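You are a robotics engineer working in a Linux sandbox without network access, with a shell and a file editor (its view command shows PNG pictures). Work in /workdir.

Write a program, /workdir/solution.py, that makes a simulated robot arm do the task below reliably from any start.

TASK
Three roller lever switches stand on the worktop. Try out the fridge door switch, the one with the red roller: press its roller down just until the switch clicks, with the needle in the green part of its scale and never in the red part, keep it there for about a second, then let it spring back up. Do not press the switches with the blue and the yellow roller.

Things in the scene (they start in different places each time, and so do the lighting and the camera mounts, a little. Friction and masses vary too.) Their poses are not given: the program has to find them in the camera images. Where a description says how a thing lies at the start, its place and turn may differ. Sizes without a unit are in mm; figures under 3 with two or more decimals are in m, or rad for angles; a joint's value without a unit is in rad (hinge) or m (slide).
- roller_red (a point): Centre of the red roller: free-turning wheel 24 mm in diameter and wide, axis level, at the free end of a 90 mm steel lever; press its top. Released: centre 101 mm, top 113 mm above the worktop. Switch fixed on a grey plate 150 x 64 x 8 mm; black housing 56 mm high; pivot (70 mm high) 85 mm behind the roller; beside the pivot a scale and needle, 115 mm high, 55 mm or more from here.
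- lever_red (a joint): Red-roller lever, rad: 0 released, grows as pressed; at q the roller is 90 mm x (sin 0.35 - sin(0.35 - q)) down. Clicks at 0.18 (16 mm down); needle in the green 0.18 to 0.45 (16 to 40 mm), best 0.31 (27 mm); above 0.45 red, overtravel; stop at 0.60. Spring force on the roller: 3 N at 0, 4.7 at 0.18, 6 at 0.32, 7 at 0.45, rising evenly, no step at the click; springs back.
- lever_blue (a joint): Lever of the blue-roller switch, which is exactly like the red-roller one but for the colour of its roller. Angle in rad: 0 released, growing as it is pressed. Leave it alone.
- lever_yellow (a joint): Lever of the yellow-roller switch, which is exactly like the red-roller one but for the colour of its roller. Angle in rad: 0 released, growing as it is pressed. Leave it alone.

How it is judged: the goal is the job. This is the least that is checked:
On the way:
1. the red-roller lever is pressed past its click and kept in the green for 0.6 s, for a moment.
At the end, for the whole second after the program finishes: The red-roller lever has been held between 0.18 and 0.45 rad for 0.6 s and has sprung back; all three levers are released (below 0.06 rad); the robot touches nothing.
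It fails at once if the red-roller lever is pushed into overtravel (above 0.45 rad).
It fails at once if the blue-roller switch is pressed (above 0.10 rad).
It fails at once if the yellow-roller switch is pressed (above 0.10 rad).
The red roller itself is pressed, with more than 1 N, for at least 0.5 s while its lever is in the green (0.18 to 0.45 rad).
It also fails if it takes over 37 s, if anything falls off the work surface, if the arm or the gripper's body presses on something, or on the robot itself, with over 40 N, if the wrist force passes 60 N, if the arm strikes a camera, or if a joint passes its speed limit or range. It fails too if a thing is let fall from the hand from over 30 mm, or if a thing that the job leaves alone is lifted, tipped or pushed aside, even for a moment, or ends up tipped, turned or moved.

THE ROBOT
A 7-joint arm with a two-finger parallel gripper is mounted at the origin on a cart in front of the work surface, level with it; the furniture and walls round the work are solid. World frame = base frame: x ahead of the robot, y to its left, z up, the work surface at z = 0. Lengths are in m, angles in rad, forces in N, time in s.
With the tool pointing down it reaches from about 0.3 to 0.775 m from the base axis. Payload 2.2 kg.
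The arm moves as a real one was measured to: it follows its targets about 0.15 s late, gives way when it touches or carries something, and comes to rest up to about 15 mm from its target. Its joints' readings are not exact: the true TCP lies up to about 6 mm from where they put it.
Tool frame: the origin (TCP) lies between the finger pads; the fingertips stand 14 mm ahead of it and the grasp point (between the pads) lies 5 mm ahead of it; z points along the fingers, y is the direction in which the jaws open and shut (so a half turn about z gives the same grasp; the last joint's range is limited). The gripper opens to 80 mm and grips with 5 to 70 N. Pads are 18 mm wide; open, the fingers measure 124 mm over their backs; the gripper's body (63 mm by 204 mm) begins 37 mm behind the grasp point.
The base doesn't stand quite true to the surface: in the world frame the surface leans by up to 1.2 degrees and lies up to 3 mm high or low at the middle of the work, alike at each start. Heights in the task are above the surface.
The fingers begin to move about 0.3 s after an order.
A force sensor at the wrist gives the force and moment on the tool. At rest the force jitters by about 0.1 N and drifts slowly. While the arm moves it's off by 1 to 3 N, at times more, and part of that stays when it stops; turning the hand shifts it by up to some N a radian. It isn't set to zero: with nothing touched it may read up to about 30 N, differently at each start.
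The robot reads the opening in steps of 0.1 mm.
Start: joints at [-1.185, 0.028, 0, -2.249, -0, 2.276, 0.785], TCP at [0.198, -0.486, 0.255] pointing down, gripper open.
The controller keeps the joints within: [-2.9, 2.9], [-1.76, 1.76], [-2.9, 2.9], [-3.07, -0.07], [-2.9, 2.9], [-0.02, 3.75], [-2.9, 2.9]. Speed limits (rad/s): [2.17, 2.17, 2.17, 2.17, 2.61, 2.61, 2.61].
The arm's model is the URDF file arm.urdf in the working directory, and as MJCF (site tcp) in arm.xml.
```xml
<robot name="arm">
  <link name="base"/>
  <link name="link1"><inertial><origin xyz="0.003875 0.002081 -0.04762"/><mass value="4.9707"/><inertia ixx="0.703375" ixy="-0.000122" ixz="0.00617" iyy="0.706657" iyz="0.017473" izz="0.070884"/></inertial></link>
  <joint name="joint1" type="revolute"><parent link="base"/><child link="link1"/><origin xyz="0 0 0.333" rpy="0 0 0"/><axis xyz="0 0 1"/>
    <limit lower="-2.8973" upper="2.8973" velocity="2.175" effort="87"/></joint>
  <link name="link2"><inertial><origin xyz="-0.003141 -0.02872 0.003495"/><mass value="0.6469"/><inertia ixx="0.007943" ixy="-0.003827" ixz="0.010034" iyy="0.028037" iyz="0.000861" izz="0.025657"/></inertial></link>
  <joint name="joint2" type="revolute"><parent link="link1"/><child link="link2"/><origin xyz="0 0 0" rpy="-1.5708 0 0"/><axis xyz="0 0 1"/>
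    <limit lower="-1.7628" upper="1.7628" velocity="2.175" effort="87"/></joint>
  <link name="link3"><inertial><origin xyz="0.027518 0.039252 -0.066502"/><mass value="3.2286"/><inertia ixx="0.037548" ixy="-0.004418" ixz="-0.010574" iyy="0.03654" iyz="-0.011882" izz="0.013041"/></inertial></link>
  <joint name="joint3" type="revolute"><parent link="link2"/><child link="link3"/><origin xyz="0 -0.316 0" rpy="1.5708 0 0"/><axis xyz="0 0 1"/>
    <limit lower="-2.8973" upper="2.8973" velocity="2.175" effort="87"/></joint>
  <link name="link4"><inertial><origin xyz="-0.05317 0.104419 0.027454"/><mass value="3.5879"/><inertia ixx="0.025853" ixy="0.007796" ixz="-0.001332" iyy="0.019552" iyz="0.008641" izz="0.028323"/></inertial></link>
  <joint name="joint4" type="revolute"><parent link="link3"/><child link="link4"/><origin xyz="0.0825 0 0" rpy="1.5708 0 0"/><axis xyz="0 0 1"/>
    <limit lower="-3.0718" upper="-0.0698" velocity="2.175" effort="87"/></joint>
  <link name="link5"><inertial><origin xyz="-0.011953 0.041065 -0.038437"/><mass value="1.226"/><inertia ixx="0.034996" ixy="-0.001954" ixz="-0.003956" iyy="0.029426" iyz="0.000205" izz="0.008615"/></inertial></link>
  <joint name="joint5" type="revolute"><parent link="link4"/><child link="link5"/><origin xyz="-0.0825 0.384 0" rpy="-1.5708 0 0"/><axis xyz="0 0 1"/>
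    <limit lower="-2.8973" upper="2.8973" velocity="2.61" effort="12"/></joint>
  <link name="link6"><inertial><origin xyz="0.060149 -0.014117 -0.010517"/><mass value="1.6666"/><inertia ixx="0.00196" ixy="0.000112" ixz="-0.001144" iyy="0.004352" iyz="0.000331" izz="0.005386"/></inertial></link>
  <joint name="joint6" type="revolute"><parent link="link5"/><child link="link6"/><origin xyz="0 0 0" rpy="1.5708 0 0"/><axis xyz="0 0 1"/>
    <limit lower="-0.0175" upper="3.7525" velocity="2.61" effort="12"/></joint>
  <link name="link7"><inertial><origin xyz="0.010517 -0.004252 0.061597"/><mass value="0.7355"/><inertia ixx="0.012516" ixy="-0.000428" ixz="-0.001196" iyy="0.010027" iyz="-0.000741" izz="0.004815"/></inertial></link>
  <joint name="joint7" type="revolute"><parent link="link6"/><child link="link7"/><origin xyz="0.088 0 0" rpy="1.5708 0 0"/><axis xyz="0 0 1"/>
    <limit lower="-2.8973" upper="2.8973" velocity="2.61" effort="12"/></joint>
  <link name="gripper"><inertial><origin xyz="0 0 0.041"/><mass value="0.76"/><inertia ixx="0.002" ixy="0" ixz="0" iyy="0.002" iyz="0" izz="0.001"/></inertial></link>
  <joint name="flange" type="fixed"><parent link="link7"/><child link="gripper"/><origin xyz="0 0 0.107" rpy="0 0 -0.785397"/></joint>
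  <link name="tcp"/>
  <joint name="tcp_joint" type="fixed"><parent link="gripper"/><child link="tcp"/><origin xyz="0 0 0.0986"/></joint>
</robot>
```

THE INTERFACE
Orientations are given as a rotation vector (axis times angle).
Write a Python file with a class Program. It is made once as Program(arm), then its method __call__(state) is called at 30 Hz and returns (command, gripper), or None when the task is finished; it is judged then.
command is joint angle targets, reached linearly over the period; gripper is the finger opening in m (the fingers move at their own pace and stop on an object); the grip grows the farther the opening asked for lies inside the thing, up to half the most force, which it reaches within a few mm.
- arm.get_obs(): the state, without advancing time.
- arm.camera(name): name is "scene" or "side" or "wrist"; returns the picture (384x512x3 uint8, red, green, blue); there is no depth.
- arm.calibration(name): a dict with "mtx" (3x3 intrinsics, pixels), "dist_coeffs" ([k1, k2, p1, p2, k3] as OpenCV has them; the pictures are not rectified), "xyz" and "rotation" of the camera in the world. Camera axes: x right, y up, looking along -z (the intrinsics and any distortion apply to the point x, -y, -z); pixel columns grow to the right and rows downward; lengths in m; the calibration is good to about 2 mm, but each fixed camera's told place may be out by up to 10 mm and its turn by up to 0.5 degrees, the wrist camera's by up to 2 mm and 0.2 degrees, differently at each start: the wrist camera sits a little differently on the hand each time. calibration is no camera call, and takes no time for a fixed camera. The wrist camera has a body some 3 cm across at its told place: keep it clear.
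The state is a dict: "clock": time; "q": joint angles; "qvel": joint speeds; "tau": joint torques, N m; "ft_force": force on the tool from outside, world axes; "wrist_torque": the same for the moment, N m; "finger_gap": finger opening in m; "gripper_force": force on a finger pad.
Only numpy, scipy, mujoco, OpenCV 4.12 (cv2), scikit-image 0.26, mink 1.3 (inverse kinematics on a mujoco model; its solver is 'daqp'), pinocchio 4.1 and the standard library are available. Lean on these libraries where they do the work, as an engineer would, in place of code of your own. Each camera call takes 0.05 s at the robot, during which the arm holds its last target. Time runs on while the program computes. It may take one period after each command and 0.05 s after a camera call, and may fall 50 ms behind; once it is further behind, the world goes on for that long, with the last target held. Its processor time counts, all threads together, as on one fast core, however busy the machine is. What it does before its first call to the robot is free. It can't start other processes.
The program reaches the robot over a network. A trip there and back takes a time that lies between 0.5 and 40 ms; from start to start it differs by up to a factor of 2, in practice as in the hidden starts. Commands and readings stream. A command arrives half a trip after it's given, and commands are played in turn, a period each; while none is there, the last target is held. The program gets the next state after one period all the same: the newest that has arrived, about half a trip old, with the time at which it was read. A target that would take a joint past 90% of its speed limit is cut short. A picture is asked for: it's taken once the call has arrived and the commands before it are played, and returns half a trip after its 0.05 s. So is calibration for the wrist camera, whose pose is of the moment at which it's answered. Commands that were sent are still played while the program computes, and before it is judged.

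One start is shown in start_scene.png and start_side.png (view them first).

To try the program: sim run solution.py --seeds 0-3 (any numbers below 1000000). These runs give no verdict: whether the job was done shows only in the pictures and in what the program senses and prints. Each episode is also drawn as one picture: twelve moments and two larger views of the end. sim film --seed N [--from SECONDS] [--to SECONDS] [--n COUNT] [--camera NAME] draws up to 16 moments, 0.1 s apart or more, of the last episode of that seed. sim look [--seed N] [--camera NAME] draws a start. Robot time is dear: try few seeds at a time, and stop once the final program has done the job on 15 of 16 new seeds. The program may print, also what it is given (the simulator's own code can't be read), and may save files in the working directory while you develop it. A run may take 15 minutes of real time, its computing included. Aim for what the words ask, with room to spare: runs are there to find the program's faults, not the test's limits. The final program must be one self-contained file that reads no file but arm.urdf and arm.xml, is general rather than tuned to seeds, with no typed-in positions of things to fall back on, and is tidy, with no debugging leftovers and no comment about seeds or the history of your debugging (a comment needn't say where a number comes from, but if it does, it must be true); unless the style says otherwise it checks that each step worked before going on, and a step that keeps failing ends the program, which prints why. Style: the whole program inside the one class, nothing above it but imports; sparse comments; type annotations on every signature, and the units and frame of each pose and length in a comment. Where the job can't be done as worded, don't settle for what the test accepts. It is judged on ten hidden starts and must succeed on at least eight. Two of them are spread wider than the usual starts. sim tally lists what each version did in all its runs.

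View /workdir/start_scene.png

View /workdir/start_side.png

```bash
cd /workdir; ls -la; cat arm.xml; sim --help; sim run --help; sim look --help; sim film --help; nproc
```

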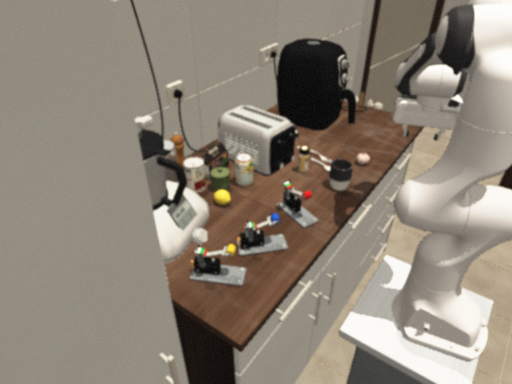

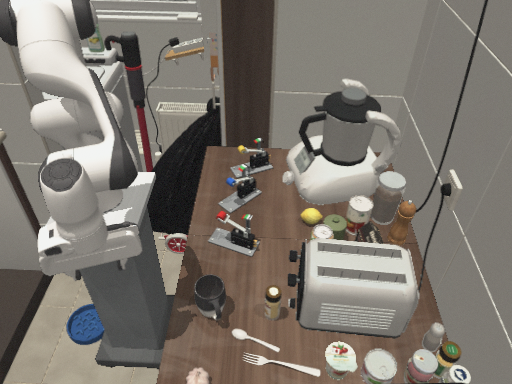

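```text
total 644
drwxr-xr-x  3 agent agent   4096 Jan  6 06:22 .
drwxr-xr-x 23 root  root    4096 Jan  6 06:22 ..
-rw-r--r--  1 agent agent   3571 Jan  1  1970 arm.urdf
-rw-r--r--  1 agent agent   2543 Jan  1  1970 arm.xml
drwxr-xr-x  2 agent agent   4096 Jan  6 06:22 pics
-rw-r--r--  1 agent agent 313125 Jan  1  1970 start_scene.png
-rw-r--r--  1 agent agent 320467 Jan  1  1970 start_side.png
<mujoco model="arm">
  <compiler angle="radian" eulerseq="XYZ"/>
  <worldbody>
    <body name="link1" pos="0 0 0.333" euler="0 0 0">
      <joint name="joint1" axis="0 0 1" range="-2.8973 2.8973" armature="0.135"/>
      <inertial pos="0.003875 0.002081 -0.04762" mass="4.9707" fullinertia="0.703375 0.706657 0.070884 -0.000122 0.00617 0.017473"/>
      <body name="link2" pos="0 0 0" euler="-1.5708 0 0">
        <joint name="joint2" axis="0 0 1" range="-1.7628 1.7628" armature="0.271"/>
        <inertial pos="-0.003141 -0.02872 0.003495" mass="0.6469" fullinertia="0.007943 0.028037 0.025657 -0.003827 0.010034 0.000861"/>
        <body name="link3" pos="0 -0.316 0" euler="1.5708 0 0">
          <joint name="joint3" axis="0 0 1" range="-2.8973 2.8973" armature="0.0984"/>
          <inertial pos="0.027518 0.039252 -0.066502" mass="3.2286" fullinertia="0.037548 0.03654 0.013041 -0.004418 -0.010574 -0.011882"/>
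          <body name="link4" pos="0.0825 0 0" euler="1.5708 0 0">
            <joint name="joint4" axis="0 0 1" range="-3.0718 -0.0698" armature="0.0771"/>
            <inertial pos="-0.05317 0.104419 0.027454" mass="3.5879" fullinertia="0.025853 0.019552 0.028323 0.007796 -0.001332 0.008641"/>
            <body name="link5" pos="-0.0825 0.384 0" euler="-1.5708 0 0">
              <joint name="joint5" axis="0 0 1" range="-2.8973 2.8973" armature="0.0378"/>
              <inertial pos="-0.011953 0.041065 -0.038437" mass="1.226" fullinertia="0.034996 0.029426 0.008615 -0.001954 -0.003956 0.000205"/>
              <body name="link6" pos="0 0 0" euler="1.5708 0 0">
                <joint name="joint6" axis="0 0 1" range="-0.0175 3.7525" armature="0.0402"/>
                <inertial pos="0.060149 -0.014117 -0.010517" mass="1.6666" fullinertia="0.00196 0.004352 0.005386 0.000112 -0.001144 0.000331"/>
                <body name="link7" pos="0.088 0 0" euler="1.5708 0 0">
                  <joint name="joint7" axis="0 0 1" range="-2.8973 2.8973" armature="0.0228"/>
                  <inertial pos="0.010517 -0.004252 0.061597" mass="0.7355" fullinertia="0.012516 0.010027 0.004815 -0.000428 -0.001196 -0.000741"/>
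                  <body name="gripper" pos="0 0 0.107" euler="0 0 -0.785397">
                    <inertial pos="0 0 0.041" mass="0.76" diaginertia="0.002 0.002 0.001"/>
                    <site name="tcp" pos="0 0 0.0986"/>
                  </body>
                </body>
              </body>
            </body>
          </body>
        </body>
      </body>
    </body>
  </worldbody>
</mujoco>usage: sim [-h] {run,look,film,tally} ...

positional arguments:
  {run,look,film,tally}

options:
  -h, --help            show this help message and exit
usage: sim run [-h] [--seeds SEEDS] [--film] program

positional arguments:
  program

options:
  -h, --help     show this help message and exit
  --seeds SEEDS
  --film
usage: sim look [-h] [--seed SEED] [--camera CAMERA]

options:
  -h, --help       show this help message and exit
  --seed SEED
  --camera CAMERA
usage: sim film [-h] [--seed SEED] [--from START] [--to STOP] [--n N]
                [--camera CAMERA]

options:
  -h, --help       show this help message and exit
  --seed SEED
  --from START
  --to STOP
  --n N
  --camera CAMERA
4
```

```bash
cd /workdir; for s in 0 1 2 3; do for c in scene side; do sim look --seed $s --camera $c; done; done; sim look --seed 0 --camera wrist; ls pics; sim tally
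```

```text
picture: /workdir/pics/look_1.png
picture: /workdir/pics/look_2.png
picture: /workdir/pics/look_3.png
picture: /workdir/pics/look_4.png
picture: /workdir/pics/look_5.png
picture: /workdir/pics/look_6.png
picture: /workdir/pics/look_7.png
picture: /workdir/pics/look_8.png
picture: /workdir/pics/look_9.png
look_1.png
look_2.png
look_3.png
look_4.png
look_5.png
look_6.png
look_7.png
look_8.png
look_9.png
no runs yet
```

```bash
cd /workdir; python -c "
import cv2,numpy as np
I=[cv2.imread(f'pics/look_{i}.png') for i in range(1,10)]
print([i.shape for i in I])
cv2.imwrite('m.png',np.vstack([np.hstack(I[0:8:2]),np.hstack(I[1:8:2])]))
"
```

View /workdir/m.png

View /workdir/pics/look_9.png

```text
[(384, 512, 3), (384, 512, 3), (384, 512, 3), (384, 512, 3), (384, 512, 3), (384, 512, 3), (384, 512, 3), (384, 512, 3), (384, 512, 3)]
```

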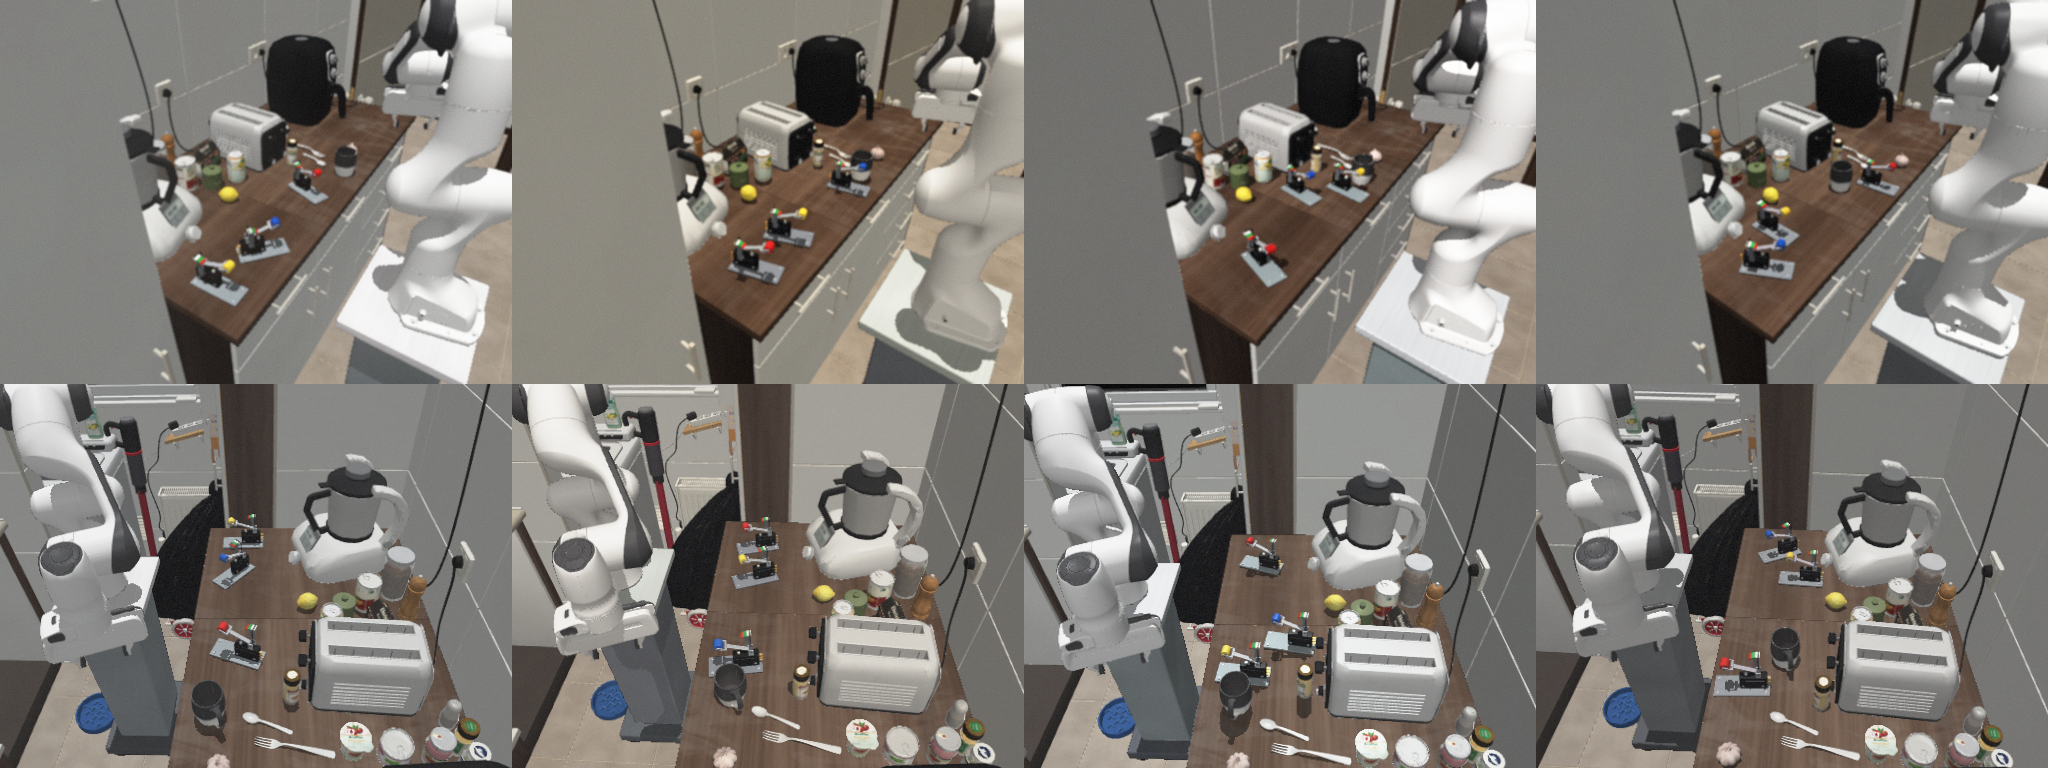

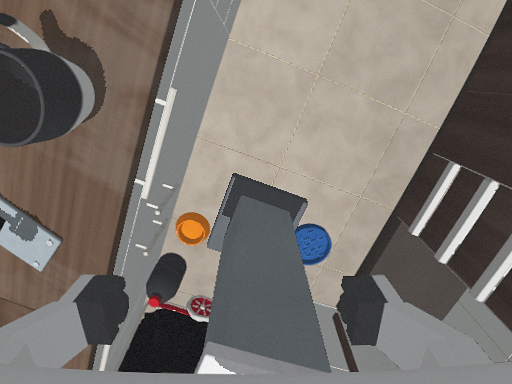

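```bash
cd /workdir; mkdir -p d; cat > probe.py <<'E'
import numpy as np, pickle, time
class Program:
    def __init__(s, arm): s.arm=arm
    def __call__(s, st):
        D={'st':st}
        for c in ['scene','side','wrist']:
            D[c]=(s.arm.camera(c), s.arm.calibration(c))
            print(c, D[c][1])
        print(st)
        pickle.dump(D,open(f'd/p_{time.time():.3f}.pkl','wb'))
        return None
E
sim run probe.py --seeds 0-1; ls d pics; sim tally
```

```text
seed 0: ran (1.59 s)
  peaks (forces smoothed over 0.04 s; joint_speed as a share of its limit): {'wrist_N': 0.09, 'joint_speed': 0.0}
  printed:
    scene {'mtx': array([[380.3332563 ,   0.        , 258.68915215],
           [  0.        , 380.3332563 , 192.03380683],
           [  0.        ,   0.        ,   1.        ]]), 'dist_coeffs': array([-0.0184826,  0.       ,  0.       ,  0.       ,  0.       ]), 'xyz': array([-0.04188347,  0.73578657,  0.78902214]), 'rotation': array([ 0.39455506, -1.19118518, -2.31794233])}
    side {'mtx': array([[423.91451464,   0.        , 259.19533492],
           [  0.        , 423.91451464, 183.67579042],
           [  0.        ,   0.        ,   1.        ]]), 'dist_coeffs': array([-0.03854788,  0.        ,  0.        ,  0.        ,  0.        ]), 'xyz': array([ 0.5455751 , -1.03113177,  0.97743495]), 'rotation': array([0.85502135, 0.01708004, 0.01408829])}
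    wrist {'mtx': array([[298.51064863,   0.        , 252.49386678],
           [  0.        , 298.51064863, 189.53096318],
           [  0.        ,   0.        ,   1.        ]]), 'dist_coeffs': array([-0.06992149,  0.        ,  0.        ,  0.        ,  0.        ]), 'xyz': array([ 0.21632077, -0.55587143,  0.33019093]), 'rotation': array([-0.08931803,  0.46311686, -2.72030691])}
    {'clock': 0.0, 'q': array([-1.18511979e+00,  3.13835658e-02,  1.38089022e-04, -2.24819805e+00,
           -1.57518803e-07,  2.27629036e+00,  7.85437477e-01]), 'qvel': array([-0.00079355, -0.00075631, -0.00042112, -0.0001462 ,  0.00033995,
            0.00180965,  0.00041   ]), 'tau': array([ -0.25473487, -30.34067023,  -0.20554392,  21.29362978,
             0.47336271,   2.38956783,  -0.03953504]), 'ft_force': array([  6.96199289,  13.44819512, -22.53001568]), 'wrist_torque': array([ 0.42172124, -0.01526451,  0.11997207]), 'gripper_force': 0.0, 'finger_gap': 0.080464}
seed 1: ran (1.56 s)
  peaks (forces smoothed over 0.04 s; joint_speed as a share of its limit): {'wrist_N': 0.09, 'joint_speed': 0.0}
  printed:
    scene {'mtx': array([[380.3332563 ,   0.        , 258.68915215],
           [  0.        , 380.3332563 , 192.03380683],
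           [  0.        ,   0.        ,   1.        ]]), 'dist_coeffs': array([-0.0184826,  0.       ,  0.       ,  0.       ,  0.       ]), 'xyz': array([-0.02396926,  0.75533403,  0.78796292]), 'rotation': array([ 0.39955513, -1.17394371, -2.27120073])}
    side {'mtx': array([[423.91451464,   0.        , 259.19533492],
           [  0.        , 423.91451464, 183.67579042],
           [  0.        ,   0.        ,   1.        ]]), 'dist_coeffs': array([-0.03854788,  0.        ,  0.        ,  0.        ,  0.        ]), 'xyz': array([ 0.56299816, -1.02643249,  1.00129418]), 'rotation': array([0.82277887, 0.01620512, 0.03959501])}
    wrist {'mtx': array([[298.51064863,   0.        , 252.49386678],
           [  0.        , 298.51064863, 189.53096318],
           [  0.        ,   0.        ,   1.        ]]), 'dist_coeffs': array([-0.06992149,  0.        ,  0.        ,  0.        ,  0.        ]), 'xyz': array([ 0.21632291, -0.55587069,  0.33018986]), 'rotation': array([-0.08931816,  0.46311714, -2.72030681])}
    {'clock': 0.0, 'q': array([-1.18509574e+00,  3.14056140e-02,  1.04537796e-04, -2.24822200e+00,
            6.63861256e-06,  2.27635400e+00,  7.85389924e-01]), 'qvel': array([-0.0006832 , -0.00047608,  0.00101852,  0.00050658,  0.00043467,
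            0.00123689,  0.00062619]), 'tau': array([ -0.25327325, -30.32979445,  -0.20031554,  21.30657619,
             0.48305072,   2.39374489,  -0.03970533]), 'ft_force': array([  2.02123698, -12.77261223,  -5.80837563]), 'wrist_torque': array([ 0.02845899, -0.00902227,  0.01911084]), 'gripper_force': 0.0, 'finger_gap': 0.080464}
2 run
d:
p_1799216655.213.pkl
p_1799216655.580.pkl

pics:
look_1.png
look_2.png
look_3.png
look_4.png
look_5.png
look_6.png
look_7.png
look_8.png
look_9.png
version 1, probe.py: 2 runs, on seeds 0-1; peak wrist force 0 N, highest fall 0 mm, largest shift of a thing to be left alone 0 mm
The program as it stands hasn't run.
```

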